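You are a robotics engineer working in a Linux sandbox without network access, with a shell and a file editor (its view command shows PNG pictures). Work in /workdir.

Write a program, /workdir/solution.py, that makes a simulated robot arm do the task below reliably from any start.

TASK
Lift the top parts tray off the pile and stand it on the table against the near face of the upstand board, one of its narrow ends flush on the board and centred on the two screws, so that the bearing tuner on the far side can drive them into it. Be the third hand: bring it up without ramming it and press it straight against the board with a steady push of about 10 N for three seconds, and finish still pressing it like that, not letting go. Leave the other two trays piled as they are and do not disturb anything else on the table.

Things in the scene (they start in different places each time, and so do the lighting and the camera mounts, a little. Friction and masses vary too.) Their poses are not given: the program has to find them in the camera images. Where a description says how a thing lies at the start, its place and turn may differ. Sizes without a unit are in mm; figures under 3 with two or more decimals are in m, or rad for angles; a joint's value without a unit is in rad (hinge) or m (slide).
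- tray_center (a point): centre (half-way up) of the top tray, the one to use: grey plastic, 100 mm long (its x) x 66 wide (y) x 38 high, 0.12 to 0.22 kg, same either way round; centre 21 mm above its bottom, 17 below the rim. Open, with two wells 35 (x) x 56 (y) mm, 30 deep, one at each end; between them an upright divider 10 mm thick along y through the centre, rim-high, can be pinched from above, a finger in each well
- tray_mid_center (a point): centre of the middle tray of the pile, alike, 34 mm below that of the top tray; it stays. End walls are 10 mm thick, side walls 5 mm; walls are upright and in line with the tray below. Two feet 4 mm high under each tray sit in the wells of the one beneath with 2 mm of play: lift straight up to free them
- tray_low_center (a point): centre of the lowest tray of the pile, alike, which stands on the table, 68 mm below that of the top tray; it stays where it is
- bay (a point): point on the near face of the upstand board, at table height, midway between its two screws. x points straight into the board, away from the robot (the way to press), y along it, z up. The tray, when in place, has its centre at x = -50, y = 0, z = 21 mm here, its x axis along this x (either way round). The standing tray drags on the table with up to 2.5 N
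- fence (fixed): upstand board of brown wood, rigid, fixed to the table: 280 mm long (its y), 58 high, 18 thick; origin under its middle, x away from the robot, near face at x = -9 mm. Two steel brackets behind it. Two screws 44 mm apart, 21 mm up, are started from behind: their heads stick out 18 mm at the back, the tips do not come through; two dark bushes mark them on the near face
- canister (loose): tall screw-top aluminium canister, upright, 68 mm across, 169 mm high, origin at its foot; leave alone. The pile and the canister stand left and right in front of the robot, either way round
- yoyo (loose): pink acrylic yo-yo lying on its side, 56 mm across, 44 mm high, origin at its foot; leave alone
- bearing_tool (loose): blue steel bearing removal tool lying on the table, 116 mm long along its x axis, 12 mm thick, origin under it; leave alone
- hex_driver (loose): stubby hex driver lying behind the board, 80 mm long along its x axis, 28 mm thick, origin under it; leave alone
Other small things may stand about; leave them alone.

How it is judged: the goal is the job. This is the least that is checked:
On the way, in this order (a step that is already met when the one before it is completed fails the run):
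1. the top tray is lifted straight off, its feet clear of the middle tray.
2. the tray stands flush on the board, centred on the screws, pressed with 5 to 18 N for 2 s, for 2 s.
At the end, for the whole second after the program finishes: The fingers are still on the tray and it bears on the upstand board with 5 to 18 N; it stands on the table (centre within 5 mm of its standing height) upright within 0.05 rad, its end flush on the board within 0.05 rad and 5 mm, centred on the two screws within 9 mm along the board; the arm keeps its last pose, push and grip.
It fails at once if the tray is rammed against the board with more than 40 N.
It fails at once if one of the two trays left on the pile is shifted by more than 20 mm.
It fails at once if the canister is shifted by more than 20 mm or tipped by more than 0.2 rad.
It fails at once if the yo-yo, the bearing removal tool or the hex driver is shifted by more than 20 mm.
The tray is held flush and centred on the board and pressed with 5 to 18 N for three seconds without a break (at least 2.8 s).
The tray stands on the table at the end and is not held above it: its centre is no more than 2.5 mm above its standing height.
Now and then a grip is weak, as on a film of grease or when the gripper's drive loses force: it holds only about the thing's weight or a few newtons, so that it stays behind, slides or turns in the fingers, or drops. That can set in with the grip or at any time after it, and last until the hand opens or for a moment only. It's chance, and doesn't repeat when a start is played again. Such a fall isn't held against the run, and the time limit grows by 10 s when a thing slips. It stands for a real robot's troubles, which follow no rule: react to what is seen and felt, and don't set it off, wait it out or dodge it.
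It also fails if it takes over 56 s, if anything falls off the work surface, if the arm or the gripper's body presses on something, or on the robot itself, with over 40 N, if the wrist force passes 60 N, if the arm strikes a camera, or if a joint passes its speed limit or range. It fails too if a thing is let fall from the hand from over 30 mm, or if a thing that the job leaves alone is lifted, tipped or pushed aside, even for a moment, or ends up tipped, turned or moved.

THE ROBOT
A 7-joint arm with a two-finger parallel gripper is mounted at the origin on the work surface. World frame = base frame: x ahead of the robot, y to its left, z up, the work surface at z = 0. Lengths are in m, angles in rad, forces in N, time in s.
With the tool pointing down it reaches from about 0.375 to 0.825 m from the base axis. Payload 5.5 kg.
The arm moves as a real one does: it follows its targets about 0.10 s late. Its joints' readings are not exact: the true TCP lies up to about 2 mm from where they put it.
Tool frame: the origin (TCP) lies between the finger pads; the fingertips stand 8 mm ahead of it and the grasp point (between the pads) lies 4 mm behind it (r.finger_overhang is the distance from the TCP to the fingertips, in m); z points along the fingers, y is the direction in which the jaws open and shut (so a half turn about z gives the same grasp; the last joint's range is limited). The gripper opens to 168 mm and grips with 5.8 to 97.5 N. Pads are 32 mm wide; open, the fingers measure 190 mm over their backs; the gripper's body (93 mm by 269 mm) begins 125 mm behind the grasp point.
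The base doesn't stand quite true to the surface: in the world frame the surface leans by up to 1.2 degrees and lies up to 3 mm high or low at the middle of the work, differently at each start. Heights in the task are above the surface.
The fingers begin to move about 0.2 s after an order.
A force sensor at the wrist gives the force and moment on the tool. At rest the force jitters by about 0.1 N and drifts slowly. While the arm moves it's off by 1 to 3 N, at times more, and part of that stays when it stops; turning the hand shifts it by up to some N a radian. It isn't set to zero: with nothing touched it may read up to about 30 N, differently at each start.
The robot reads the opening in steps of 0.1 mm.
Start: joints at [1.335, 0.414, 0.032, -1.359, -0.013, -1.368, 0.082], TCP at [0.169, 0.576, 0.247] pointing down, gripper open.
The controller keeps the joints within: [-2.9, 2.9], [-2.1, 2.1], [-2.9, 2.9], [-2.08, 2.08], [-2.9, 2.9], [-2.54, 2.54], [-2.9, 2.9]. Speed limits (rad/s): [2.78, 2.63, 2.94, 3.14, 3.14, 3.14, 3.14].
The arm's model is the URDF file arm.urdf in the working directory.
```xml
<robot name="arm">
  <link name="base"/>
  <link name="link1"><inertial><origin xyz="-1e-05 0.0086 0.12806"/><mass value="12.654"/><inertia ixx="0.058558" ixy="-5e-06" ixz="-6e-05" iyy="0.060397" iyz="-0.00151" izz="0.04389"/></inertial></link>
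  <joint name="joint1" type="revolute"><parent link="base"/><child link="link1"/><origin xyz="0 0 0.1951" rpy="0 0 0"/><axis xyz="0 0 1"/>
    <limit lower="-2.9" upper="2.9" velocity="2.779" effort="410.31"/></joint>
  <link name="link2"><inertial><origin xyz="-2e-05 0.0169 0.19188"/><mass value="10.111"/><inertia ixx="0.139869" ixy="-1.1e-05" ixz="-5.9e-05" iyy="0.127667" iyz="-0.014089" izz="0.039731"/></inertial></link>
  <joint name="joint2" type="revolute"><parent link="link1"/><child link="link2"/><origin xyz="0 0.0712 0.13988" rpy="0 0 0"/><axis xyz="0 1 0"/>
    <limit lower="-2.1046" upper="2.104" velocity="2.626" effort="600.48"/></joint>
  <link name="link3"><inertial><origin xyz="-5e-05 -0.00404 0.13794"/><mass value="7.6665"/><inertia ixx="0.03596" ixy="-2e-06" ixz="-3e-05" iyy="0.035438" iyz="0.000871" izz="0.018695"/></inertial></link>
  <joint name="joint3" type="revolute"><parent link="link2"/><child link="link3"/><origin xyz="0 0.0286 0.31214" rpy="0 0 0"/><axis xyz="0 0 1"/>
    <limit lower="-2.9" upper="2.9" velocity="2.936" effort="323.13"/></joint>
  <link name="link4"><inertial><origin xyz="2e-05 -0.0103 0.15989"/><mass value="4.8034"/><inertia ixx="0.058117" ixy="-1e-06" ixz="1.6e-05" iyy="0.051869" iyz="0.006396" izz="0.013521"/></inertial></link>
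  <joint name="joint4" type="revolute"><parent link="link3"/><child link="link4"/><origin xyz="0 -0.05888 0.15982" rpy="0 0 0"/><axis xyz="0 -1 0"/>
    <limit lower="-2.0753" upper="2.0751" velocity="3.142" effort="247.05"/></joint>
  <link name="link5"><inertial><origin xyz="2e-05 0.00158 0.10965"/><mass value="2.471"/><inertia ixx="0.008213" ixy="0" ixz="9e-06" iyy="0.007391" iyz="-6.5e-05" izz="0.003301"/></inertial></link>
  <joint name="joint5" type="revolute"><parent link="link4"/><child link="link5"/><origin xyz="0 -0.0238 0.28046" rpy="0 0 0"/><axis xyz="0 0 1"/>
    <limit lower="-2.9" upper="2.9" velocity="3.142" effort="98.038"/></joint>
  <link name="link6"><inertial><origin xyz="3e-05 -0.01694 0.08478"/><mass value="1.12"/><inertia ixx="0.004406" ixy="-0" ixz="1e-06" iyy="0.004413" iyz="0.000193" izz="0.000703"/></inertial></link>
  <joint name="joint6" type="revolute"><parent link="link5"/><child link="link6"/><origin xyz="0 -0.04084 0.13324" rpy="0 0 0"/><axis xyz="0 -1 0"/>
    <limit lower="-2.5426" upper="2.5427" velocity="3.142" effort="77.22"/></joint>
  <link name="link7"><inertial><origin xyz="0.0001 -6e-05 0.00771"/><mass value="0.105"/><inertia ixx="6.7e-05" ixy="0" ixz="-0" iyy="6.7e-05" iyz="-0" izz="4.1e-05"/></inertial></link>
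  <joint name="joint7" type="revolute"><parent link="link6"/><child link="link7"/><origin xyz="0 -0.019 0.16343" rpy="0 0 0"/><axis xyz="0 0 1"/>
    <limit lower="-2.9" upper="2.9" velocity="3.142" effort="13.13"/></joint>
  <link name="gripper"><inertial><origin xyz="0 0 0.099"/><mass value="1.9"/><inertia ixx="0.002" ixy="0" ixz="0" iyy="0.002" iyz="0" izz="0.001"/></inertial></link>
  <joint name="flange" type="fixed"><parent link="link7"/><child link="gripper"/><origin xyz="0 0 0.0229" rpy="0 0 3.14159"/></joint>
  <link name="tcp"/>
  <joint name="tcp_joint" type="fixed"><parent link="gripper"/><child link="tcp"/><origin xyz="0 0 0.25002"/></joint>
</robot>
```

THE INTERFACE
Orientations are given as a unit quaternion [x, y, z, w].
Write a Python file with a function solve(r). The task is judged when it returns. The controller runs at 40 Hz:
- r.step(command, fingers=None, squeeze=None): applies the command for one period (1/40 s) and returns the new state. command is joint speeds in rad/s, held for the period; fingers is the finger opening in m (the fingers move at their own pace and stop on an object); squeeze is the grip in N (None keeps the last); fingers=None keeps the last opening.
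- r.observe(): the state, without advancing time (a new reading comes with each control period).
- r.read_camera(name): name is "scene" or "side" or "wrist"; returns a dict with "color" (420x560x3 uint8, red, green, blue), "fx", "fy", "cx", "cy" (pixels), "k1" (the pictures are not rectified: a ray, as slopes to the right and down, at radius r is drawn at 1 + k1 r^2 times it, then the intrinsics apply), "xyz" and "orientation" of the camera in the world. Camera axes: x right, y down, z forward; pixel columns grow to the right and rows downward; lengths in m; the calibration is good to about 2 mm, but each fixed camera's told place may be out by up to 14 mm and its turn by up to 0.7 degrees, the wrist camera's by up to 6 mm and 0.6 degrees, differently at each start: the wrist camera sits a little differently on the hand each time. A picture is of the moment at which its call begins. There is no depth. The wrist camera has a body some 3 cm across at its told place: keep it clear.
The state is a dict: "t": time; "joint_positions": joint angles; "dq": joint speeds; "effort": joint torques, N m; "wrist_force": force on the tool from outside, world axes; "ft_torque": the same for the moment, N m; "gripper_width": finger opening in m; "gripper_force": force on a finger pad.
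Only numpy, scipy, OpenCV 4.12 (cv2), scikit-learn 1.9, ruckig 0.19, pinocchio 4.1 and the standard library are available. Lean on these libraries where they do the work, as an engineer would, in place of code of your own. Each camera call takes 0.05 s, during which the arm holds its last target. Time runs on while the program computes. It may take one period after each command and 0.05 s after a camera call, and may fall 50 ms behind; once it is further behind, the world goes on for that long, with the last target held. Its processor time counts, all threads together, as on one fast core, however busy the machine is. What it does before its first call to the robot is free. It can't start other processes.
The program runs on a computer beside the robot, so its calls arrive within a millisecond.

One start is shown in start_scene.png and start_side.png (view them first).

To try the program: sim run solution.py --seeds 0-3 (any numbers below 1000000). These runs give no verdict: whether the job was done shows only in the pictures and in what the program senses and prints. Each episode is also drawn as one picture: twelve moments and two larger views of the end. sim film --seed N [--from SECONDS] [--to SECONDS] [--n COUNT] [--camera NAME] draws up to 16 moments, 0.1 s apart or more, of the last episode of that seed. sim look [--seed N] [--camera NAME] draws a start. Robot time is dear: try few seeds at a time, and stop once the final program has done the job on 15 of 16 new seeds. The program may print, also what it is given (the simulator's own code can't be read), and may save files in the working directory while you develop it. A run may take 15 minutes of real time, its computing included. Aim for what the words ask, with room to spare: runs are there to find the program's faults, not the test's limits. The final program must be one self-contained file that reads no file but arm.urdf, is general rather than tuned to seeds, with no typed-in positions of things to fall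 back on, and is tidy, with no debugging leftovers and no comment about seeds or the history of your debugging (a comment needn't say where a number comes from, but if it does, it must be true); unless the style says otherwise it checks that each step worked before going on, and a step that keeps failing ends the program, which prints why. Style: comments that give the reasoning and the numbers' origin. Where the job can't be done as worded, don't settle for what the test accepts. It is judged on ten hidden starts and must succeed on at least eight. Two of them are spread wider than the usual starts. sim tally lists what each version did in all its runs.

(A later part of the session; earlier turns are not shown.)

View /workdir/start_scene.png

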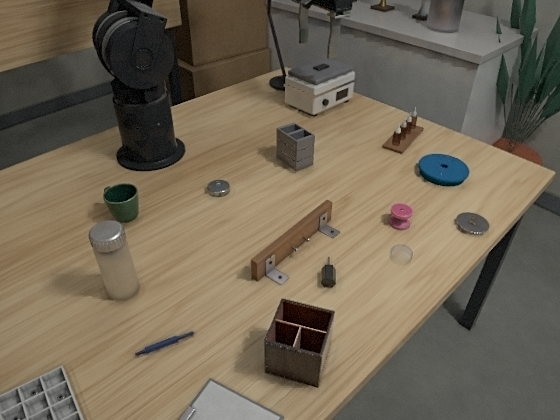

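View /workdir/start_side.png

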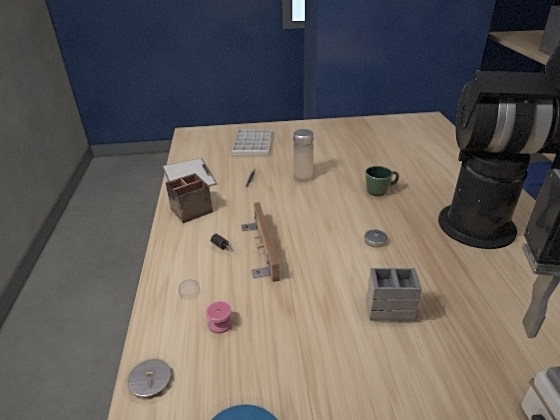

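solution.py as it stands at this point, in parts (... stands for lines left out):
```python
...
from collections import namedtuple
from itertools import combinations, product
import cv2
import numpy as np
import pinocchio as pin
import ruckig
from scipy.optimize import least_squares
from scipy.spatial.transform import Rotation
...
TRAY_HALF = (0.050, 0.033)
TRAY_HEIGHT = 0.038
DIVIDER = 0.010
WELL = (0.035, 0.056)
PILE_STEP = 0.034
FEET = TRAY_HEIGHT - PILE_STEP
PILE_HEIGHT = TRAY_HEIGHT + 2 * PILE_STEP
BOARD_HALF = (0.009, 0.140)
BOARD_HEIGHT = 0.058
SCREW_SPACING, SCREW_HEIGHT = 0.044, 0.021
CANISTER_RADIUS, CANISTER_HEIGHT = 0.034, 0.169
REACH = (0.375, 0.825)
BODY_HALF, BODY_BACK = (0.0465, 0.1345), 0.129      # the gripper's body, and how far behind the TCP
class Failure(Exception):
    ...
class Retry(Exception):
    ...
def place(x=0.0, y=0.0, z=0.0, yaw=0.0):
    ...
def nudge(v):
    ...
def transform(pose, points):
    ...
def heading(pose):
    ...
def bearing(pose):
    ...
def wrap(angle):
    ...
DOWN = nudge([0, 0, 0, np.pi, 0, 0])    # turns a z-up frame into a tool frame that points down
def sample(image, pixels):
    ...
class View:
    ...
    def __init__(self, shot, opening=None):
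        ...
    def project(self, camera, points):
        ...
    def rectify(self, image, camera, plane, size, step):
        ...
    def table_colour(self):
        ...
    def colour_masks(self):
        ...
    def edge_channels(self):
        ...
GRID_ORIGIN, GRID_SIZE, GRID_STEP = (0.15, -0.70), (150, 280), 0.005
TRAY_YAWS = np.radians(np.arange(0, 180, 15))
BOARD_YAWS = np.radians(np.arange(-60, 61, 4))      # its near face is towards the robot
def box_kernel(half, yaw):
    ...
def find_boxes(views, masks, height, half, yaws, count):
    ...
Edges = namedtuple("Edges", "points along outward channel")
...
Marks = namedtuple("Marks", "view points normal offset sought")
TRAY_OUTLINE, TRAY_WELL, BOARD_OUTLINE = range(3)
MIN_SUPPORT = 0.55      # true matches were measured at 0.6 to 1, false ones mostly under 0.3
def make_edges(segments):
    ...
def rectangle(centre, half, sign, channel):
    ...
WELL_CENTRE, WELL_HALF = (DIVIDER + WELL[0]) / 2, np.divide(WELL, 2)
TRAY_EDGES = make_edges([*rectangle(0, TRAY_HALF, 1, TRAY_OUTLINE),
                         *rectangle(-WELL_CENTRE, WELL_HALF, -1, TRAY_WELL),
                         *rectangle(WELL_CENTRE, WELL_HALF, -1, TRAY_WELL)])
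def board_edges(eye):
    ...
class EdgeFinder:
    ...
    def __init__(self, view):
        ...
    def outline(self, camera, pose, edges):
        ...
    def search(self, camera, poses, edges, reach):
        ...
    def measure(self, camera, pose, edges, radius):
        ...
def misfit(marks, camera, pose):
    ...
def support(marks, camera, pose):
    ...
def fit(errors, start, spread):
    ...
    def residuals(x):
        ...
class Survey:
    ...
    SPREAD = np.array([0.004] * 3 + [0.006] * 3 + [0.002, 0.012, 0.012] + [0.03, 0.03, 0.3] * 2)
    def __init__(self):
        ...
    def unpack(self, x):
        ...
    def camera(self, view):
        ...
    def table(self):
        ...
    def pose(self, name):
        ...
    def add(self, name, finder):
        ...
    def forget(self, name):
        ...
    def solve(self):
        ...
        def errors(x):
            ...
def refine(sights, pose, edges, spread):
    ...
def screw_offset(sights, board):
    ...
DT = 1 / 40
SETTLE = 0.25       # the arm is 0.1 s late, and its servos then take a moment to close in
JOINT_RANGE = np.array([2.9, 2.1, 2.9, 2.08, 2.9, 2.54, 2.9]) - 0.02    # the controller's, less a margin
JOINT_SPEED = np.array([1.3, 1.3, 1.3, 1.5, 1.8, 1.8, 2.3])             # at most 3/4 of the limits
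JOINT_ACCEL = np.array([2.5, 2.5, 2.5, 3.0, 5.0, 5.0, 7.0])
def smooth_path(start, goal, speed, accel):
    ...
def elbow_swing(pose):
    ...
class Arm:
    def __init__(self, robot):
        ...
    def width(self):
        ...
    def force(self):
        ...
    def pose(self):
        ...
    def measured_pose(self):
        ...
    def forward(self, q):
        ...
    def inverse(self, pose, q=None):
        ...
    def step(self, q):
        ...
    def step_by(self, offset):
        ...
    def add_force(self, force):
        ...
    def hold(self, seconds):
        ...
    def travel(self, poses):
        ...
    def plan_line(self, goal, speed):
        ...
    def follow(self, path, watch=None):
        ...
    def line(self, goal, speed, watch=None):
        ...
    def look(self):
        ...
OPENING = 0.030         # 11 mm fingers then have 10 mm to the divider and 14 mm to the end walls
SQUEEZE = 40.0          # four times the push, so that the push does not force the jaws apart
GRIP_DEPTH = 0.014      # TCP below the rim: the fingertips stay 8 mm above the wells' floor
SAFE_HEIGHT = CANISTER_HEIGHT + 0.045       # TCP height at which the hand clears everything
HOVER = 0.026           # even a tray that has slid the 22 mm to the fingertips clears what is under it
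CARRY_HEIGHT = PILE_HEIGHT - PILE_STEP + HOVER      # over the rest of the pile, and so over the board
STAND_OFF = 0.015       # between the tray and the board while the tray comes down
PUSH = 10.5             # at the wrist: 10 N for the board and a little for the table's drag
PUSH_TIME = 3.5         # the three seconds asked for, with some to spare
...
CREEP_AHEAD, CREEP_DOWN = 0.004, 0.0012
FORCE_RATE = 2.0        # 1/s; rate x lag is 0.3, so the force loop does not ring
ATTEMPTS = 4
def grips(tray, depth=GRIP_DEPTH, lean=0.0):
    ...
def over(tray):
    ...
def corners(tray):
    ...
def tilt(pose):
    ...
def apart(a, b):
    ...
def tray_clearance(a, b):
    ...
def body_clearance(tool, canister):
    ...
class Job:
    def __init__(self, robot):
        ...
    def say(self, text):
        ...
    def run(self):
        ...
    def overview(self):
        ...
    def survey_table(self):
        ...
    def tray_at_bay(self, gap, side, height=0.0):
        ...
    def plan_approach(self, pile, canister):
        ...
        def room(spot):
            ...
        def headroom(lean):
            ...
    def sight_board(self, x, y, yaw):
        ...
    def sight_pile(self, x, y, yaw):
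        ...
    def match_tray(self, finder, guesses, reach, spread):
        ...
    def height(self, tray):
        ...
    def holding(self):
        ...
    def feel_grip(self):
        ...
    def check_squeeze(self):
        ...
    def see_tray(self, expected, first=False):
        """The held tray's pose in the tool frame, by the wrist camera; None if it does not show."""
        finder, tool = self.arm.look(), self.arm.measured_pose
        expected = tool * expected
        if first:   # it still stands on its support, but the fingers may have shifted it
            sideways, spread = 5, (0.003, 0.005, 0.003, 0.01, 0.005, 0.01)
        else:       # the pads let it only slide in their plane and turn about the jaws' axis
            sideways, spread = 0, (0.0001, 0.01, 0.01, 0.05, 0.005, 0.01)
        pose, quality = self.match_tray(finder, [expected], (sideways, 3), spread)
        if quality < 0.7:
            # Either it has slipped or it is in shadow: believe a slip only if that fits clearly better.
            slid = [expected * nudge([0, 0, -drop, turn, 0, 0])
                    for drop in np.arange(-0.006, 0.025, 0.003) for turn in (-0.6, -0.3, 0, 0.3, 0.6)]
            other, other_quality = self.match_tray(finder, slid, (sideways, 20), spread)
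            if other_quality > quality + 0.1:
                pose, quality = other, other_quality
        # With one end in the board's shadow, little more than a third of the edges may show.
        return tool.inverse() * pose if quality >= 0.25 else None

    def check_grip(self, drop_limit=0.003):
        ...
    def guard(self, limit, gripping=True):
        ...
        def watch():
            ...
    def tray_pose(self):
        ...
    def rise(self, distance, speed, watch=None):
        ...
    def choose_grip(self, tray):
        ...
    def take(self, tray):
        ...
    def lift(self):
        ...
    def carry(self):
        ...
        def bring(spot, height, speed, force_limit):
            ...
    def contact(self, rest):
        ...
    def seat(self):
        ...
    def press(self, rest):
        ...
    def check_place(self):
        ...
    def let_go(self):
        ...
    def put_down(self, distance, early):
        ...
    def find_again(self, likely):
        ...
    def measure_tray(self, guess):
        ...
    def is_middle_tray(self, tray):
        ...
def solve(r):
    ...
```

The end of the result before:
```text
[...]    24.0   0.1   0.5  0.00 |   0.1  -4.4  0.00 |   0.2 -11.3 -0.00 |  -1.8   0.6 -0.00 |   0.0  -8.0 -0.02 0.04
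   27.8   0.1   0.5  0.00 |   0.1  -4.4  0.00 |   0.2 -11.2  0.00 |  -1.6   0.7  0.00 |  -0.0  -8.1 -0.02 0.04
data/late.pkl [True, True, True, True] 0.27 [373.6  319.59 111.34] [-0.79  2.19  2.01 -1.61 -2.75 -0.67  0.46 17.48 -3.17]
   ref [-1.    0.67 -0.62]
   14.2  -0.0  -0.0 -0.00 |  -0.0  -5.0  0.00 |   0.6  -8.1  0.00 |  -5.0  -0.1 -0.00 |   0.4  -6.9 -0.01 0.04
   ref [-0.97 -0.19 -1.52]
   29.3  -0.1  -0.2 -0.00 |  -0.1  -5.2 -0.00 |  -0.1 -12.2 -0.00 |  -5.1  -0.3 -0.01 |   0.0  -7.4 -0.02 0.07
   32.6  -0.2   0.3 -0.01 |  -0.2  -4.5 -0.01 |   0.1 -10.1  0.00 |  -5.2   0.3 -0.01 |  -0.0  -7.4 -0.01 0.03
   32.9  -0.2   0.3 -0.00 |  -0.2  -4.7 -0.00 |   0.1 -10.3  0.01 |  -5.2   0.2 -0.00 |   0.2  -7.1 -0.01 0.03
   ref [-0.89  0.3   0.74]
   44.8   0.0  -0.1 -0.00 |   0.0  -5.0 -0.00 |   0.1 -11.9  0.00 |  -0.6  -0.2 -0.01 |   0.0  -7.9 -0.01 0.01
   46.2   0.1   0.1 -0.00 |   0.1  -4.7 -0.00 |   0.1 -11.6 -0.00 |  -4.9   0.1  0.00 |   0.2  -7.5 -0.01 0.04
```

```bash
cd /workdir; sed -i 's/\[expected\], (sideways, 3), spread/[expected], (sideways, 12), spread/' solution.py; python3 dev/t5.py | cut -c1-125 | grep -v data/
```

```text
   ref [ 1.08 -0.39 -1.73]
   12.6  -0.1  -0.5  0.00 |  -0.0  -5.3  0.00 |   0.1 -11.9  0.01 |  -5.0  -0.4  0.00 |   0.4  -7.5 -0.01 0.02
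   14.9   0.1   0.0  0.00 |   0.1  -4.8  0.00 |   0.7  -9.0  0.01 |  -5.0  -0.2  0.00 |   0.6  -7.1 -0.01 0.02
   20.6  -0.1  -0.3  0.00 |  -0.1  -5.2  0.00 |  -0.0 -12.0  0.00 |  -5.1  -0.4  0.00 |   0.1  -7.9 -0.01 0.02
   23.7  -0.0  -0.3  0.00 |  -0.0  -5.3  0.00 |   0.1 -11.8  0.00 |  -5.1  -0.4  0.00 |   0.4  -7.4 -0.01 0.02
   ref [-0.44  0.06 -0.73]
   14.0   0.0  -2.8 -0.00 |   0.0  -7.7  0.00 |   2.8 -14.7  0.27 |  -5.0  -2.7  0.00 |   0.1  -9.7 -0.00 0.03
   16.8   0.1  -2.3  0.00 |   0.2  -7.2  0.00 |   0.6 -11.7  0.00 |  -4.9  -2.3 -0.00 |  -0.0  -9.6 -0.01 0.03
   25.5   0.4  -1.3  0.00 |   0.4  -6.2  0.00 |   3.1 -13.3  0.27 |  -4.6  -0.9  0.00 |  -0.1  -9.9 -0.02 0.04
   26.1   0.4  -1.4  0.00 |   0.4  -6.3  0.00 |   4.1   5.8  0.00 |  -4.6  -1.3  0.00 |  -0.1 -10.0 -0.02 0.05
   ref [ 0.02  0.64 -0.56]
   14.1  -0.1  -0.1 -0.00 |  -0.1  -4.9 -0.01 |   0.4  -8.6 -0.01 |  -5.1  -0.3 -0.00 |   0.2  -6.8 -0.01 0.07
   16.8   0.1   0.4  0.00 |   0.1  -4.5  0.00 |   0.6  -7.8 -0.01 |  -4.9   0.3  0.00 |   0.4  -6.5 -0.01 0.02
   24.2   0.2   1.2 -0.00 |   0.2  -3.5 -0.00 |   0.7  -7.5 -0.01 |  -4.8   1.2 -0.00 |  -0.6  -4.1 -0.30 0.03
   24.8   0.2   1.1 -0.00 |   0.2  -3.8 -0.00 |   0.7  -7.7 -0.01 |  -4.8   1.0 -0.00 |   0.5  -6.2 -0.02 0.03
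   ref [-0.13 -0.98 -1.23]
   12.8   0.0  -0.2  0.00 |   0.0  -5.1  0.00 |   0.0 -12.2  0.00 |  -5.0  -0.3  0.00 |   0.1  -8.1 -0.01 0.03
   16.4   0.1   0.2  0.01 |   0.1  -4.6  0.00 |   0.2 -11.2  0.01 |  -4.9   0.4  0.00 |   0.1  -7.9 -0.01 0.01
   22.3  -0.1  -0.3  0.00 |  -0.0  -5.2  0.00 |   0.0 -12.0  0.01 |  -5.1  -0.3  0.00 |  -0.1  -8.4 -0.01 0.02
   25.5  -0.1  -0.2  0.00 |  -0.0  -5.0  0.00 |   0.0 -11.8  0.00 |  -5.0  -0.1  0.00 |  -0.1  -8.3 -0.01 0.03
   ref [ 0.84 -0.07 -1.21]
   14.1  -0.0  -0.3  0.01 |   0.0  -5.2  0.01 |   0.0 -12.0  0.00 |  -5.0  -0.2  0.01 |   0.2  -7.4 -0.00 0.02
   17.0   0.3   0.4  0.01 |   0.3  -4.2  0.01 |   0.8  -7.9 -0.00 |  -4.7   0.3  0.01 |   0.6  -6.8 -0.00 0.02
   24.9   0.1   0.2  0.00 |   0.1  -4.8  0.00 |   0.2 -11.7  0.00 |  -4.8   0.1  0.00 |   0.2  -7.8 -0.01 0.02
   25.5   0.2   0.2  0.01 |   0.2  -4.6  0.00 |   0.2 -11.5 -0.00 |  -4.8   0.2  0.00 |   0.2  -7.8 -0.01 0.02
   ref [ 0.95 -0.24 -0.68]
   13.9   0.1  -0.1  0.01 |   0.1  -5.0  0.01 |   0.1 -11.9  0.01 |  -5.0  -0.2  0.01 |   0.1  -8.0 -0.01 0.05
   16.7   0.2   0.8  0.01 |   0.2  -4.3  0.01 |   0.2 -11.2  0.01 |  -4.8   0.6  0.00 |   0.3  -7.3 -0.01 0.08
   22.8   0.1   0.4  0.00 |   0.2  -4.5  0.00 |   0.1 -11.6  0.00 |  -4.9   0.3  0.01 |  -1.2  -6.2 -0.28 0.07
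   23.1   0.2   0.3  0.00 |   0.2  -4.7  0.00 |   0.2 -11.7  0.00 |  -4.9   0.1  0.00 |  -1.2  -6.4 -0.28 0.07
   ref [0.52 0.32 1.76]
   32.8   0.1   0.5  0.00 |   0.1  -4.5  0.00 |   0.1 -11.3 -0.00 |  -5.0   0.5  0.00 |  -0.2  -8.1 -0.03 0.03
   33.1   0.1   0.3  0.00 |   0.1  -4.6  0.00 |   0.1 -11.5  0.00 |  -5.0   0.3  0.00 |  -0.3  -8.3 -0.03 0.03
   34.0  -0.0   0.0  0.00 |   0.0  -5.0  0.01 |   0.0 -11.6  0.00 |  -5.0  -0.0  0.00 |  -0.2  -8.5 -0.01 0.08
   ref [-1.94 -0.39 -0.02]
   14.6   0.1   0.1  0.00 |   0.1  -4.9  0.00 |   0.1 -11.7  0.00 |  -5.0  -0.1  0.00 |   0.2  -7.7 -0.01 0.02
   18.0   0.3   0.9  0.00 |   0.3  -4.0  0.00 |   0.3 -10.9  0.00 |  -4.7   0.8  0.00 |   0.3  -7.5 -0.01 0.01
   24.0   0.1   0.5  0.00 |   0.1  -4.4  0.00 |   0.2 -11.2 -0.00 |  -4.9   0.7  0.00 |   0.0  -8.0 -0.02 0.03
   27.8   0.1   0.5  0.00 |   0.1  -4.4  0.00 |   0.2 -11.2  0.00 |  -4.8   0.6  0.00 |  -0.2  -8.6 -0.02 0.03
   ref [-1.    0.67 -0.62]
   14.2  -0.0  -0.0 -0.00 |  -0.0  -5.0  0.00 |   0.7  -7.9  0.00 |  -5.0  -0.1 -0.00 |   0.5  -6.7 -0.01 0.04
   ref [-0.97 -0.19 -1.52]
   29.3  -0.1  -0.2 -0.00 |  -0.1  -5.2 -0.00 |  -0.1 -12.2 -0.00 |  -5.1  -0.3 -0.01 |   0.1  -7.3 -0.01 0.07
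   32.6  -0.2   0.3 -0.01 |  -0.2  -4.5 -0.01 |   0.1 -10.1  0.00 |  -5.2   0.3 -0.01 |  -0.1  -7.7 -0.01 0.01
   32.9  -0.2   0.3 -0.00 |  -0.2  -4.7 -0.00 |   0.1 -10.3  0.01 |  -5.2   0.2 -0.00 |   0.1  -7.1 -0.01 0.01
   ref [-0.89  0.3   0.74]
   44.8   0.0  -0.1 -0.00 |   4.5  -5.0 -0.00 |   0.1 -11.9  0.00 |  -5.0  -0.2 -0.00 |  -0.6  -9.0 -0.03 0.03
   46.2   0.1   0.1 -0.00 |   4.6  -4.5  0.00 |   0.1 -11.6 -0.00 |  -4.9   0.1  0.00 |  -0.8  -9.8 -0.03 0.04
```

```bash
cd /workdir; python3 - <<'E'
s=open('solution.py').read()
def rep(a,b):
    global s
    assert s.count(a)==1,(s.count(a),a); s=s.replace(a,b)
rep('''        if quality < 0.7:
            # Either it has slipped or it is in shadow: believe a slip only if that fits clearly better.
''','''        moved = not first and np.linalg.norm(pose.translation - expected.translation) > 0.003
        if moved or quality < 0.7:
            # Try every way of slipping. A poor match may be mere shadow, so a tray that
            # seems not to have moved is taken to have slipped only if that fits clearly better.
''')
rep("if other_quality > quality + 0.1:","if other_quality > quality + (0 if moved else 0.1):")
open('solution.py','w').write(s)
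E
python3 dev/t5.py | cut -c1-125 | grep -v -e data/ -e ref; awk 'length>110' solution.py; python3 -m pyflakes solution.py 2>&1 | head
```

```bash
cd /workdir; sim run solution.py --seeds 1014; sim run solution.py --seeds 16; sim run solution.py --seeds 2000-2003; sim run solution.py --seeds 2004-2007
```

```text
   12.6  -0.1  -0.5  0.00 |  -0.0  -5.3  0.00 |  -0.1 -12.5  0.00 |  -5.0  -0.4  0.00 |  -0.2  -8.6 -0.02 0.06
   14.9   0.1   0.0  0.00 |   0.1  -4.8  0.00 |   0.7  -9.0  0.01 |  -5.0  -0.2  0.00 |   0.6  -7.1 -0.01 0.06
   20.6  -0.1  -0.3  0.00 |  -0.1  -5.2  0.00 |  -0.0 -12.0  0.00 |  -5.1  -0.4  0.00 |   0.1  -7.9 -0.01 0.06
   23.7  -0.0  -0.3  0.00 |  -0.0  -5.3  0.00 |  -0.0 -12.3  0.00 |  -5.1  -0.4  0.00 |  -0.3  -8.6 -0.02 0.06
   14.0   0.0  -2.8 -0.00 |   0.0  -7.7  0.00 |   2.8 -14.7  0.27 |  -5.0  -2.7  0.00 |  -0.6 -11.0 -0.02 0.06
   16.8   0.1  -2.3  0.00 |   0.2  -7.2  0.00 |   0.6 -11.7  0.00 |  -4.9  -2.3 -0.00 |  -0.0  -9.6 -0.01 0.07
   25.5   0.4  -1.3  0.00 |   0.4  -6.2  0.00 |   3.1 -13.3  0.27 |  -4.6  -0.9  0.00 |  -0.1  -9.9 -0.02 0.07
   26.1   0.4  -1.4  0.00 |   0.4  -6.3  0.00 |   3.2 -13.4  0.28 |  -4.6  -1.3  0.00 |  -0.1 -10.0 -0.02 0.07
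   14.1  -0.1  -0.1 -0.00 |  -0.1  -4.9 -0.01 |   0.4  -8.6 -0.01 |  -5.1  -0.3 -0.00 |   0.2  -6.8 -0.01 0.08
   16.8   0.1   0.4  0.00 |   0.1  -4.5  0.00 |   0.1 -11.6  0.00 |  -4.9   0.3  0.00 |   0.4  -6.5 -0.01 0.06
   24.2   0.2   1.2 -0.00 |   0.2  -3.5 -0.00 |   0.2 -10.6 -0.00 |  -4.8   1.2 -0.00 |  -0.6  -4.1 -0.30 0.06
   24.8   0.2   1.1 -0.00 |   0.2  -3.8 -0.00 |   0.2 -10.8 -0.00 |  -4.8   1.0 -0.00 |  -0.7  -4.6 -0.30 0.06
   12.8   0.0  -0.2  0.00 |   0.0  -5.1  0.00 |   0.0 -12.2  0.00 |  -5.0  -0.3  0.00 |  -1.5  -6.7 -0.28 0.06
   16.4   0.1   0.2  0.01 |   0.1  -4.6  0.00 |   0.2 -11.2  0.01 |  -4.9   0.4  0.00 |  -0.1  -8.3 -0.02 0.06
   22.3  -0.1  -0.3  0.00 |  -0.0  -5.2  0.00 |   0.0 -12.0  0.01 |  -5.1  -0.3  0.00 |  -0.6  -9.3 -0.02 0.06
   25.5  -0.1  -0.2  0.00 |  -0.0  -5.0  0.00 |   0.0 -11.8  0.00 |  -5.0  -0.1  0.00 |  -0.1  -8.3 -0.01 0.06
   14.1  -0.0  -0.3  0.01 |   0.0  -5.2  0.01 |   0.0 -12.0  0.00 |  -5.0  -0.2  0.01 |   0.2  -7.4 -0.00 0.06
   17.0   0.3   0.4  0.01 |   0.3  -4.2  0.01 |   0.3 -11.6  0.01 |  -4.7   0.3  0.01 |  -0.4  -4.2 -0.30 0.06
   24.9   0.1   0.2  0.00 |   0.2  -4.7  0.00 |   0.1 -11.8  0.00 |  -4.8   0.1  0.00 |  -1.3  -6.4 -0.29 0.06
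   25.5   0.2   0.2  0.01 |   0.2  -4.8  0.00 |   0.2 -11.8  0.01 |  -4.8   0.2  0.00 |  -1.2  -6.4 -0.29 0.06
   13.9   0.1  -0.1  0.01 |   0.1  -5.0  0.01 |   0.1 -11.9  0.01 |   9.2   0.4  0.01 |  -0.3  -8.7 -0.02 0.07
   16.7   0.2   0.8  0.01 |   0.2  -4.3  0.01 |   0.2 -11.2  0.01 |  -4.8   0.6  0.00 |  -0.0  -7.9 -0.02 0.07
   22.8   0.1   0.4  0.00 |   0.2  -4.5  0.00 |   0.1 -11.6  0.00 |  -4.9   0.3  0.01 |  -1.2  -6.2 -0.28 0.07
   23.1   0.2   0.3  0.00 |   0.3  -4.6 -0.00 |   0.2 -11.7  0.00 |  -4.9   0.1  0.00 |  -1.2  -6.4 -0.28 0.07
   32.8   0.1   0.5  0.00 |   0.1  -4.5  0.00 |   0.1 -11.3 -0.00 |  -5.0   0.5  0.00 |  -0.2  -8.1 -0.03 0.06
   33.1   0.1   0.3  0.00 |   0.1  -4.6  0.00 |   0.1 -11.5  0.00 |  -5.0   0.3  0.00 |  -0.3  -8.3 -0.03 0.06
   34.0  -0.0   0.0  0.00 |   0.0  -5.1  0.01 |   0.0 -11.6  0.00 |  -5.0  -0.0  0.00 |  -0.6  -9.3 -0.02 0.07
   14.6   0.1   0.1  0.00 |   0.1  -4.9  0.00 |   0.1 -11.9  0.00 |  -5.0  -0.1  0.00 |  -0.3  -8.7 -0.03 0.06
   18.0   0.3   0.9  0.00 |   0.3  -4.0  0.00 |   0.3 -11.0  0.00 |  -4.7   0.8  0.00 |  -1.2  -6.2 -0.28 0.06
   24.0   0.1   0.5  0.00 |   0.1  -4.4  0.00 |   0.2 -11.2 -0.00 |  -4.9   0.7  0.00 |  -1.1  -5.7 -0.29 0.06
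   27.8   0.1   0.5  0.00 |   0.1  -4.4  0.00 |   0.2 -11.2  0.00 |  -4.8   0.6  0.00 |  -1.1  -5.7 -0.29 0.06
   14.2  -0.0  -0.0 -0.00 |  -0.0  -5.0  0.00 |   2.7 -11.2  0.28 |  -5.0  -0.1 -0.00 |   0.1  -7.4 -0.01 0.06
   29.3  -0.1  -0.2 -0.00 |  -0.1  -5.2 -0.00 |  -0.1 -12.2 -0.00 |  -5.1  -0.3 -0.01 |  -0.6  -8.7 -0.03 0.07
   32.6  -0.2   0.3 -0.01 |  -0.2  -4.5 -0.01 |  -0.2 -11.7 -0.01 |  -5.2   0.3 -0.01 |  -0.7  -9.0 -0.02 0.06
   32.9  -0.2   0.3 -0.00 |  -0.2  -4.7 -0.00 |  -0.2 -11.7 -0.00 |  -5.2   0.2 -0.00 |  -0.7  -8.9 -0.02 0.06
   44.8   0.0  -0.1 -0.00 |   0.0  -5.1 -0.00 |   0.0 -12.1 -0.00 |  -5.0  -0.2 -0.00 |  -0.6  -9.0 -0.03 0.06
   46.2   0.1   0.1 -0.00 |   4.6  -4.5  0.00 |   0.1 -11.6 -0.00 |  -4.9   0.1  0.00 |  -0.8  -9.8 -0.03 0.06
```

```text
seed 1014: ran (36.77 s, 0.24 s of it while the program computed)
  peaks (forces smoothed over 0.04 s; joint_speed as a share of its limit): {'wrist_N': 11.42, 'joint_speed': 0.73}
  printed:
      8.3 s  pile at [0.493 0.272 0.101], bay at [ 0.696  0.101 -0.003], views agree to 0.22 px
     11.4 s  tray gripped
     13.5 s  the grip is lost: the fingers are 6.3 mm apart
     16.6 s  tray found again at [0.493 0.271 0.101]
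     19.7 s  tray gripped
     22.2 s  tray lifted
     32.4 s  tray 1.2 mm from the board and -0.0 mm off centre
     35.5 s  done: pressed for 3.5 s and still pressing, with 11.3 N
seed 1014 drawn, picture: /workdir/pics/film_60_1014.png
1 run
seed 16: ran (9.92 s, 0.25 s of it while the program computed)
  peaks (forces smoothed over 0.04 s; joint_speed as a share of its limit): {'wrist_N': 3.72, 'joint_speed': 0.73}
  printed:
      8.6 s  pile at [ 0.51  -0.164  0.11 ], bay at [ 0.627 -0.116  0.004], views agree to 0.19 px
      8.6 s  stopped: the pile stands in the tray's place (clearance -22 mm): the job cannot be done without moving the other two trays
seed 16 drawn, picture: /workdir/pics/film_61_16.png
1 run
seed 2000: ran (29.43 s, 0.26 s of it while the program computed)
  peaks (forces smoothed over 0.04 s; joint_speed as a share of its limit): {'wrist_N': 10.8, 'joint_speed': 0.73}
  printed:
      8.5 s  pile at [0.529 0.365 0.102], bay at [ 0.664  0.025 -0.   ], views agree to 0.25 px
     11.6 s  tray gripped
     14.1 s  tray lifted
     25.0 s  tray -0.2 mm from the board and -0.1 mm off centre
     28.1 s  done: pressed for 3.5 s and still pressing, with 10.8 N
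seed 2001: ran (37.7 s, 0.28 s of it while the program computed)
  peaks (forces smoothed over 0.04 s; joint_speed as a share of its limit): {'wrist_N': 11.15, 'joint_speed': 0.73}
  printed:
      8.5 s  pile at [ 0.493 -0.295  0.11 ], bay at [ 0.658 -0.015 -0.   ], views agree to 0.18 px
     11.6 s  tray gripped
     13.7 s  the grip is lost: the fingers are 5.5 mm apart
     16.7 s  tray found again at [ 0.492 -0.295  0.11 ]
     19.8 s  tray gripped
     22.3 s  tray lifted
     33.3 s  tray 0.3 mm from the board and 0.4 mm off centre
     36.4 s  done: pressed for 3.5 s and still pressing, with 10.8 N
seed 2002: ran (29.13 s, 0.28 s of it while the program computed)
  peaks (forces smoothed over 0.04 s; joint_speed as a share of its limit): {'wrist_N': 10.93, 'joint_speed': 0.73}
  printed:
      8.6 s  pile at [ 0.426 -0.36   0.109], bay at [ 0.619  0.054 -0.   ], views agree to 0.23 px
     11.7 s  tray gripped
     14.2 s  tray lifted
     24.7 s  tray 0.3 mm from the board and 0.6 mm off centre
     27.8 s  done: pressed for 3.5 s and still pressing, with 10.8 N
seed 2003: ran (9.77 s, 0.25 s of it while the program computed)
  peaks (forces smoothed over 0.04 s; joint_speed as a share of its limit): {'wrist_N': 3.72, 'joint_speed': 0.73}
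  printed:
      8.4 s  pile at [0.553 0.164 0.102], bay at [ 0.691  0.137 -0.003], views agree to 0.28 px
      8.5 s  stopped: the pile stands in the tray's place (clearance -14 mm): the job cannot be done without moving the other two trays
seed 2000 drawn, picture: /workdir/pics/film_65_2000.png
seed 2001 drawn, picture: /workdir/pics/film_65_2001.png
seed 2002 drawn, picture: /workdir/pics/film_65_2002.png
seed 2003 drawn, picture: /workdir/pics/film_65_2003.png
4 run
seed 2004: ran (28.38 s, 0.28 s of it while the program computed)
  peaks (forces smoothed over 0.04 s; joint_speed as a share of its limit): {'wrist_N': 11.24, 'joint_speed': 0.73}
  printed:
      8.5 s  pile at [ 0.471 -0.399  0.107], bay at [0.657 0.053 0.   ], views agree to 0.22 px
     11.6 s  tray gripped
     14.1 s  tray lifted
     24.0 s  tray 0.5 mm from the board and 0.0 mm off centre
     27.1 s  done: pressed for 3.5 s and still pressing, with 10.9 N
seed 2005: ran (30.01 s, 0.26 s of it while the program computed)
  peaks (forces smoothed over 0.04 s; joint_speed as a share of its limit): {'wrist_N': 10.41, 'joint_speed': 0.73}
  printed:
      8.6 s  pile at [0.36  0.416 0.108], bay at [ 0.623  0.021 -0.   ], views agree to 0.19 px
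     11.7 s  tray gripped
     14.2 s  tray lifted
     25.6 s  tray -0.2 mm from the board and -0.3 mm off centre
     28.7 s  done: pressed for 3.5 s and still pressing, with 10.2 N
seed 2006: ran (30.51 s, 0.26 s of it while the program computed)
  peaks (forces smoothed over 0.04 s; joint_speed as a share of its limit): {'wrist_N': 13.06, 'joint_speed': 0.73}
  printed:
      9.4 s  pile at [0.528 0.334 0.103], bay at [ 0.617  0.106 -0.001], views agree to 0.23 px
     12.5 s  tray gripped
     15.0 s  tray lifted
     26.1 s  tray -0.3 mm from the board and -0.1 mm off centre
     29.2 s  done: pressed for 3.5 s and still pressing, with 10.6 N
seed 2007: ran (30.5 s, 0.28 s of it while the program computed)
  peaks (forces smoothed over 0.04 s; joint_speed as a share of its limit): {'wrist_N': 11.62, 'joint_speed': 0.73}
  printed:
      8.6 s  pile at [0.442 0.255 0.108], bay at [ 0.624 -0.089 -0.001], views agree to 0.18 px
     11.7 s  tray gripped
     14.2 s  tray lifted
     26.1 s  tray -1.0 mm from the board and -0.1 mm off centre
     29.2 s  done: pressed for 3.5 s and still pressing, with 10.9 N
seed 2004 drawn, picture: /workdir/pics/film_69_2004.png
seed 2005 drawn, picture: /workdir/pics/film_69_2005.png
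seed 2006 drawn, picture: /workdir/pics/film_69_2006.png
seed 2007 drawn, picture: /workdir/pics/film_69_2007.png
4 run
```

```bash
cd /workdir; sim run solution.py --seeds 2008-2011; sim run solution.py --seeds 2012-2015; python3 -c "
import cv2,numpy as np,glob
im=[cv2.resize(cv2.imread(glob.glob(f'pics/film_*_{s}.png')[0])[675:],None,fx=.6,fy=.6,interpolation=cv2.INTER_AREA) for s in range(2000,2016)]
im+=[im[0]*0]*2
cv2.imwrite('m.png',np.vstack([np.hstack(im[i:i+3]) for i in range(0,18,3)]))"
```

View /workdir/m.png

```text
seed 2008: ran (34.78 s, 0.26 s of it while the program computed)
  peaks (forces smoothed over 0.04 s; joint_speed as a share of its limit): {'wrist_N': 12.97, 'joint_speed': 0.73}
  printed:
      8.3 s  pile at [ 0.481 -0.291  0.104], bay at [ 0.69   0.142 -0.002], views agree to 0.21 px
     11.4 s  tray gripped
     13.9 s  tray lifted
     23.9 s  tray 0.1 mm from the board and 0.4 mm off centre
     33.5 s  done: pressed for 3.5 s and still pressing, with 10.0 N
seed 2009: ran (28.48 s, 0.26 s of it while the program computed)
  peaks (forces smoothed over 0.04 s; joint_speed as a share of its limit): {'wrist_N': 11.41, 'joint_speed': 0.73}
  printed:
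      8.4 s  pile at [ 0.468 -0.297  0.105], bay at [ 0.637 -0.027 -0.002], views agree to 0.20 px
     11.5 s  tray gripped
     14.0 s  tray lifted
     24.1 s  tray -0.3 mm from the board and -0.1 mm off centre
     27.2 s  done: pressed for 3.5 s and still pressing, with 11.0 N
seed 2010: ran (36.82 s, 0.37 s of it while the program computed)
  peaks (forces smoothed over 0.04 s; joint_speed as a share of its limit): {'wrist_N': 11.09, 'joint_speed': 0.73}
  printed:
      8.4 s  pile at [0.516 0.182 0.103], bay at [ 0.672  0.058 -0.002], views agree to 0.24 px
     11.5 s  tray gripped
     13.6 s  the grip is lost: the fingers are 5.8 mm apart
     16.7 s  tray found again at [0.516 0.182 0.102]
     19.8 s  tray gripped
     22.4 s  tray lifted
     32.4 s  tray 0.5 mm from the board and 0.1 mm off centre
     35.5 s  done: pressed for 3.5 s and still pressing, with 11.0 N
seed 2011: ran (33.6 s, 0.25 s of it while the program computed)
  peaks (forces smoothed over 0.04 s; joint_speed as a share of its limit): {'wrist_N': 13.4, 'joint_speed': 0.73}
  printed:
      8.5 s  pile at [0.423 0.208 0.109], bay at [ 0.638 -0.131 -0.002], views agree to 0.27 px
     11.6 s  tray gripped
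     14.1 s  tray lifted
     29.2 s  tray -0.3 mm from the board and -0.1 mm off centre
     32.3 s  done: pressed for 3.5 s and still pressing, with 9.9 N
seed 2008 drawn, picture: /workdir/pics/film_73_2008.png
seed 2009 drawn, picture: /workdir/pics/film_73_2009.png
seed 2010 drawn, picture: /workdir/pics/film_73_2010.png
seed 2011 drawn, picture: /workdir/pics/film_73_2011.png
4 run
seed 2012: ran (28.42 s, 0.28 s of it while the program computed)
  peaks (forces smoothed over 0.04 s; joint_speed as a share of its limit): {'wrist_N': 10.72, 'joint_speed': 0.73}
  printed:
      8.8 s  pile at [ 0.309 -0.36   0.111], bay at [ 0.626 -0.123  0.001], views agree to 0.24 px
     11.9 s  tray gripped
     14.4 s  tray lifted
     24.0 s  tray 0.9 mm from the board and 0.2 mm off centre
     27.1 s  done: pressed for 3.5 s and still pressing, with 10.7 N
seed 2013: ran (29.0 s, 0.28 s of it while the program computed)
  peaks (forces smoothed over 0.04 s; joint_speed as a share of its limit): {'wrist_N': 12.5, 'joint_speed': 0.73}
  printed:
      8.5 s  pile at [ 0.452 -0.299  0.111], bay at [ 0.683 -0.129  0.001], views agree to 0.18 px
     11.6 s  tray gripped
     14.1 s  tray lifted
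     24.6 s  tray 0.3 mm from the board and -0.7 mm off centre
     27.7 s  done: pressed for 3.5 s and still pressing, with 12.1 N
seed 2014: ran (28.62 s, 0.27 s of it while the program computed)
  peaks (forces smoothed over 0.04 s; joint_speed as a share of its limit): {'wrist_N': 11.44, 'joint_speed': 0.73}
  printed:
      9.1 s  pile at [0.52 0.32 0.11], bay at [0.657 0.126 0.001], views agree to 0.21 px
     12.2 s  tray gripped
     14.7 s  tray lifted
     24.2 s  tray 0.3 mm from the board and 0.1 mm off centre
     27.3 s  done: pressed for 3.5 s and still pressing, with 11.4 N
seed 2015: ran (29.31 s, 0.31 s of it while the program computed)
  peaks (forces smoothed over 0.04 s; joint_speed as a share of its limit): {'wrist_N': 9.89, 'joint_speed': 0.73}
  printed:
      9.0 s  pile at [0.502 0.242 0.099], bay at [ 0.569  0.015 -0.002], views agree to 0.27 px
     12.1 s  tray gripped
     14.6 s  tray lifted
     24.9 s  tray -0.1 mm from the board and -0.2 mm off centre
     28.0 s  done: pressed for 3.5 s and still pressing, with 9.8 N
seed 2012 drawn, picture: /workdir/pics/film_77_2012.png
seed 2013 drawn, picture: /workdir/pics/film_77_2013.png
seed 2014 drawn, picture: /workdir/pics/film_77_2014.png
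seed 2015 drawn, picture: /workdir/pics/film_77_2015.png
4 run
```

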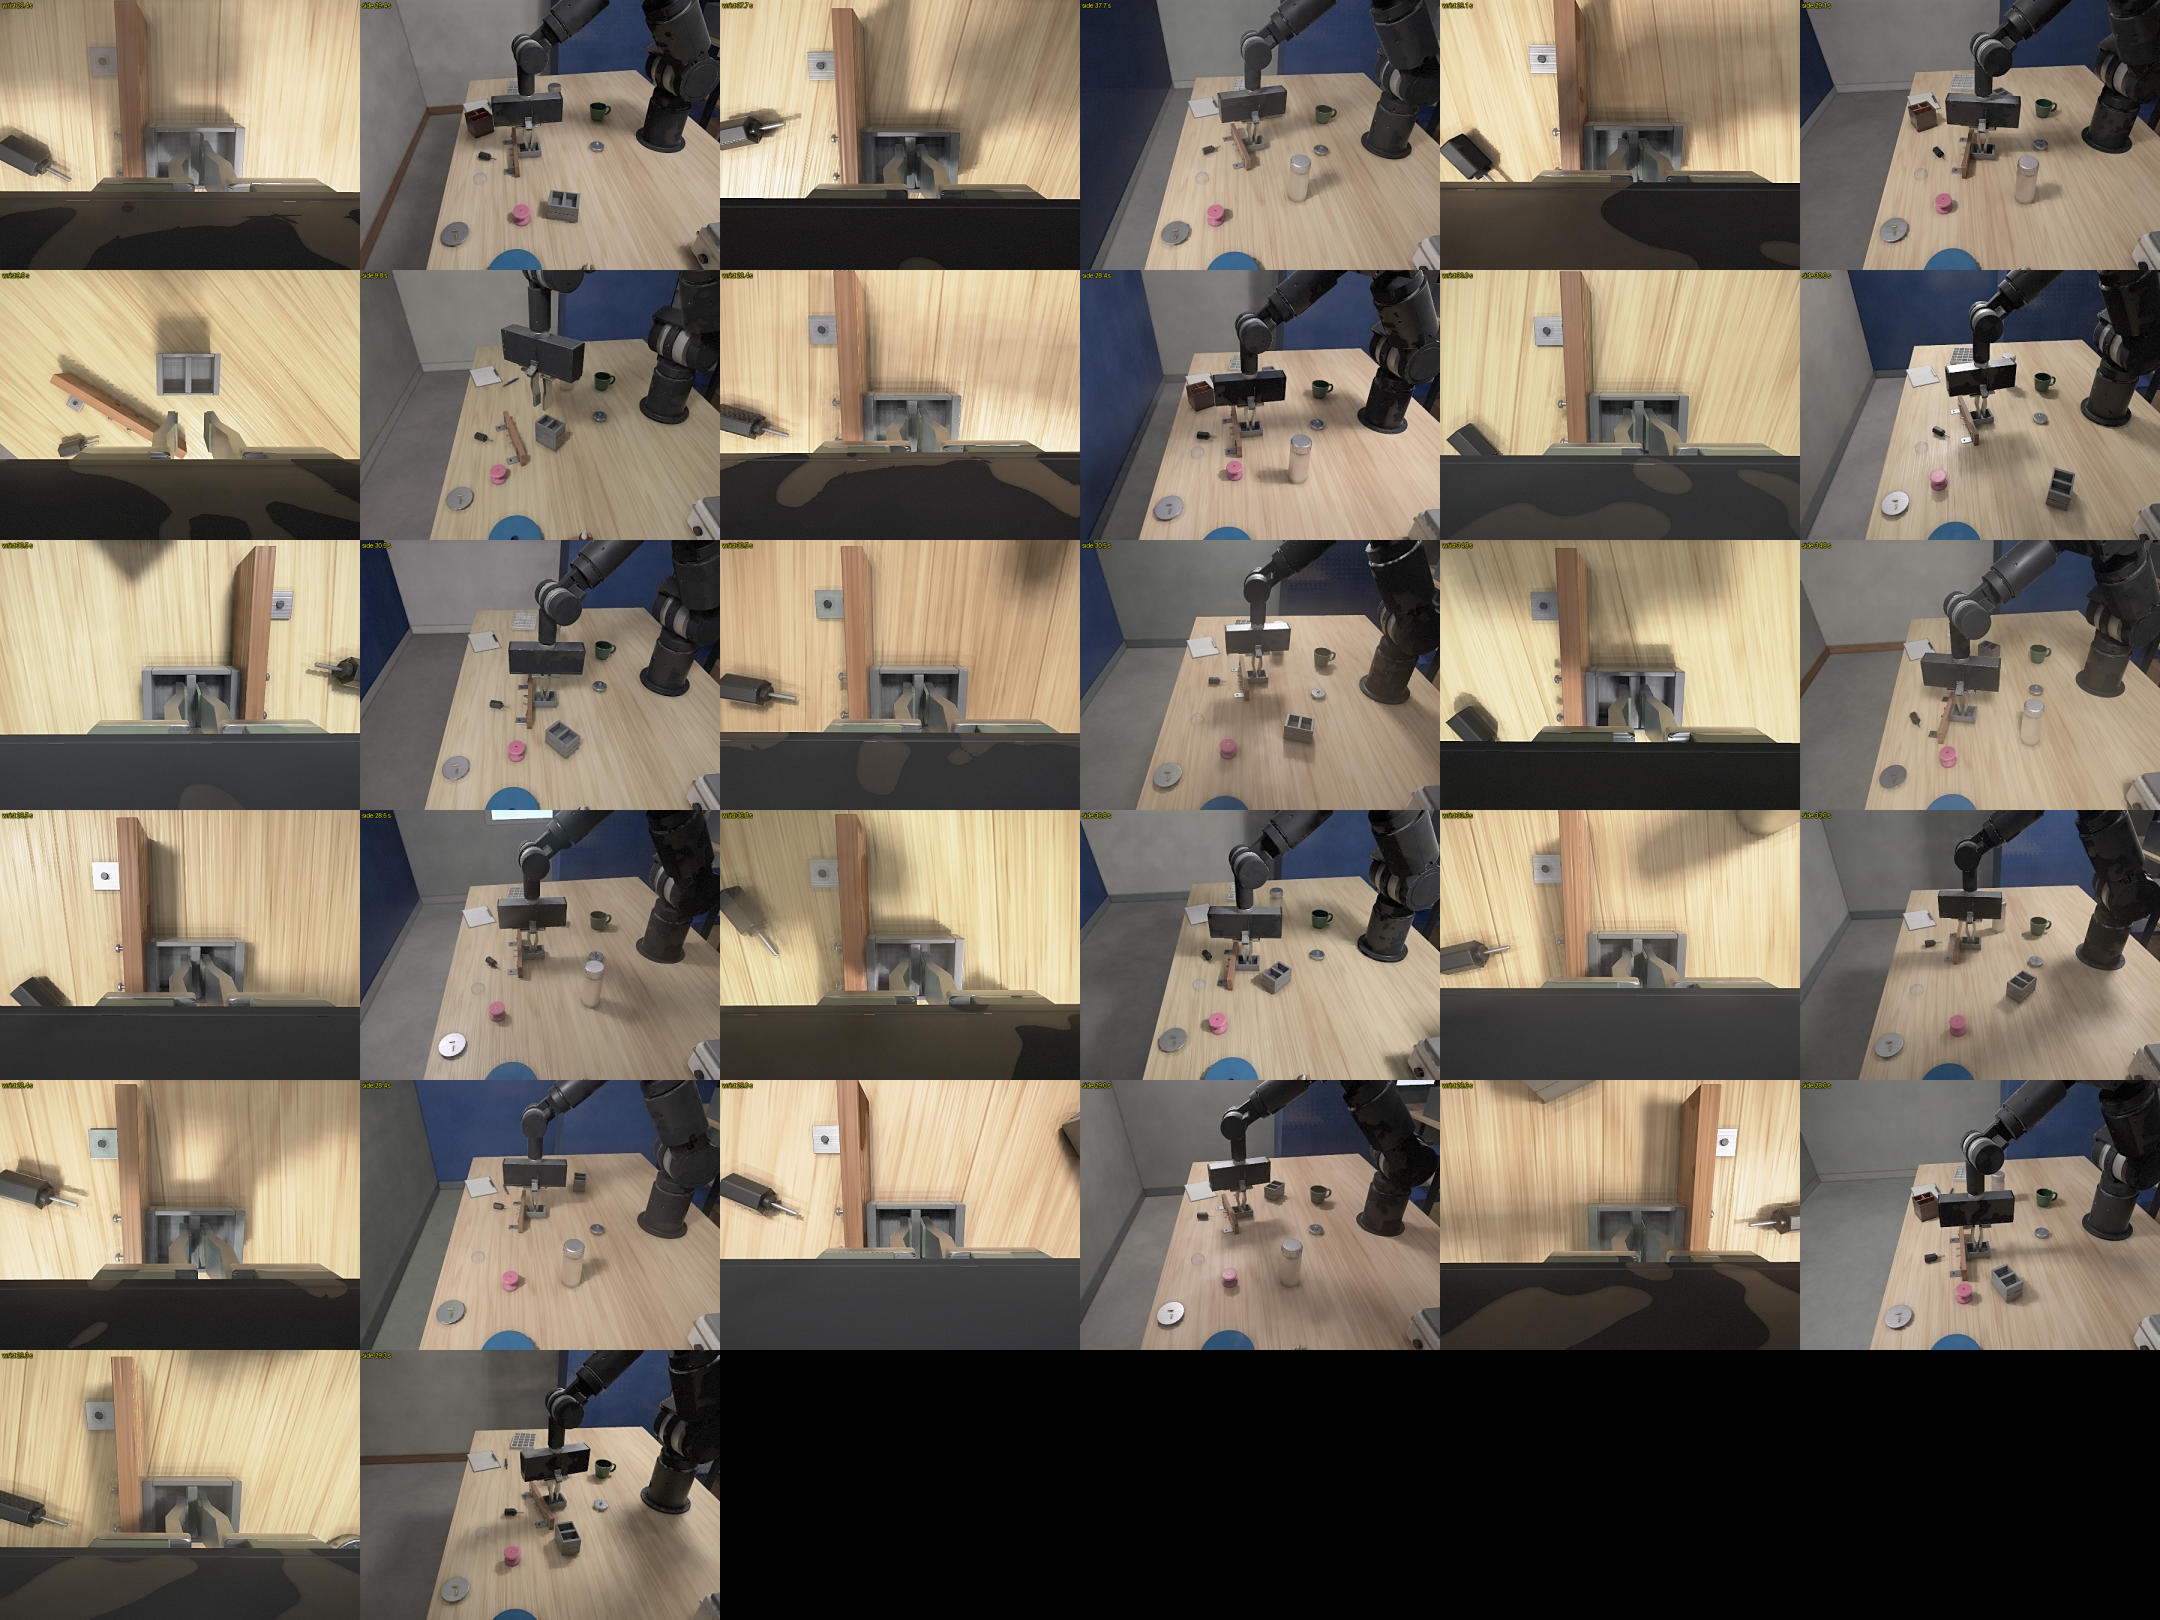

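```bash
cd /workdir; grep -n -i -E "dbg|seed|pickle|open\(" solution.py; wc -l solution.py; sim tally | tail -25
```

```text
1118 solution.py
versions 1-7: 24 runs
version 8, dev/run.py: 2 runs, on seeds 11-12; peak wrist force 60 N, highest fall 76 mm, largest shift of a thing to be left alone 2 mm
version 9, dev/run.py: 2 runs, on seeds 4-5; peak wrist force 16 N, highest fall 0 mm, largest shift of a thing to be left alone 0 mm
version 10, dev/run.py: 1 runs, on seeds 11; peak wrist force 10 N, highest fall 0 mm, largest shift of a thing to be left alone 0 mm
version 11, dev/run.py: 4 runs, on seeds 14-17; peak wrist force 61 N, highest fall 12 mm, largest shift of a thing to be left alone 3 mm
version 12, dev/run.py: 1 runs, on seeds 16; peak wrist force 4 N, highest fall 0 mm, largest shift of a thing to be left alone 0 mm
version 13, dev/run.py: 4 runs, on seeds 14,142,150,196; peak wrist force 12 N, highest fall 0 mm, largest shift of a thing to be left alone 2 mm
version 14, dev/run_18.py: 1 runs, on seeds 18; peak wrist force 10 N, highest fall 0 mm, largest shift of a thing to be left alone 0 mm
version 15, dev/run_19.py: 1 runs, on seeds 19; peak wrist force 21 N, highest fall 14 mm, largest shift of a thing to be left alone 0 mm
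version 16, dev/run_20.py: 1 runs, on seeds 20; peak wrist force 11 N, highest fall 0 mm, largest shift of a thing to be left alone 0 mm
version 17, solution.py: 16 runs, on seeds 1000-1015; peak wrist force 14 N, highest fall 0 mm, largest shift of a thing to be left alone 0 mm
version 18, dev/run.py: 2 runs, on seeds 1013-1014; peak wrist force 13 N, highest fall 0 mm, largest shift of a thing to be left alone 0 mm
version 19, solution.py as it stands: 18 runs, on seeds 16,1014,2000-2015; peak wrist force 13 N, highest fall 0 mm, largest shift of a thing to be left alone 0 mm
```

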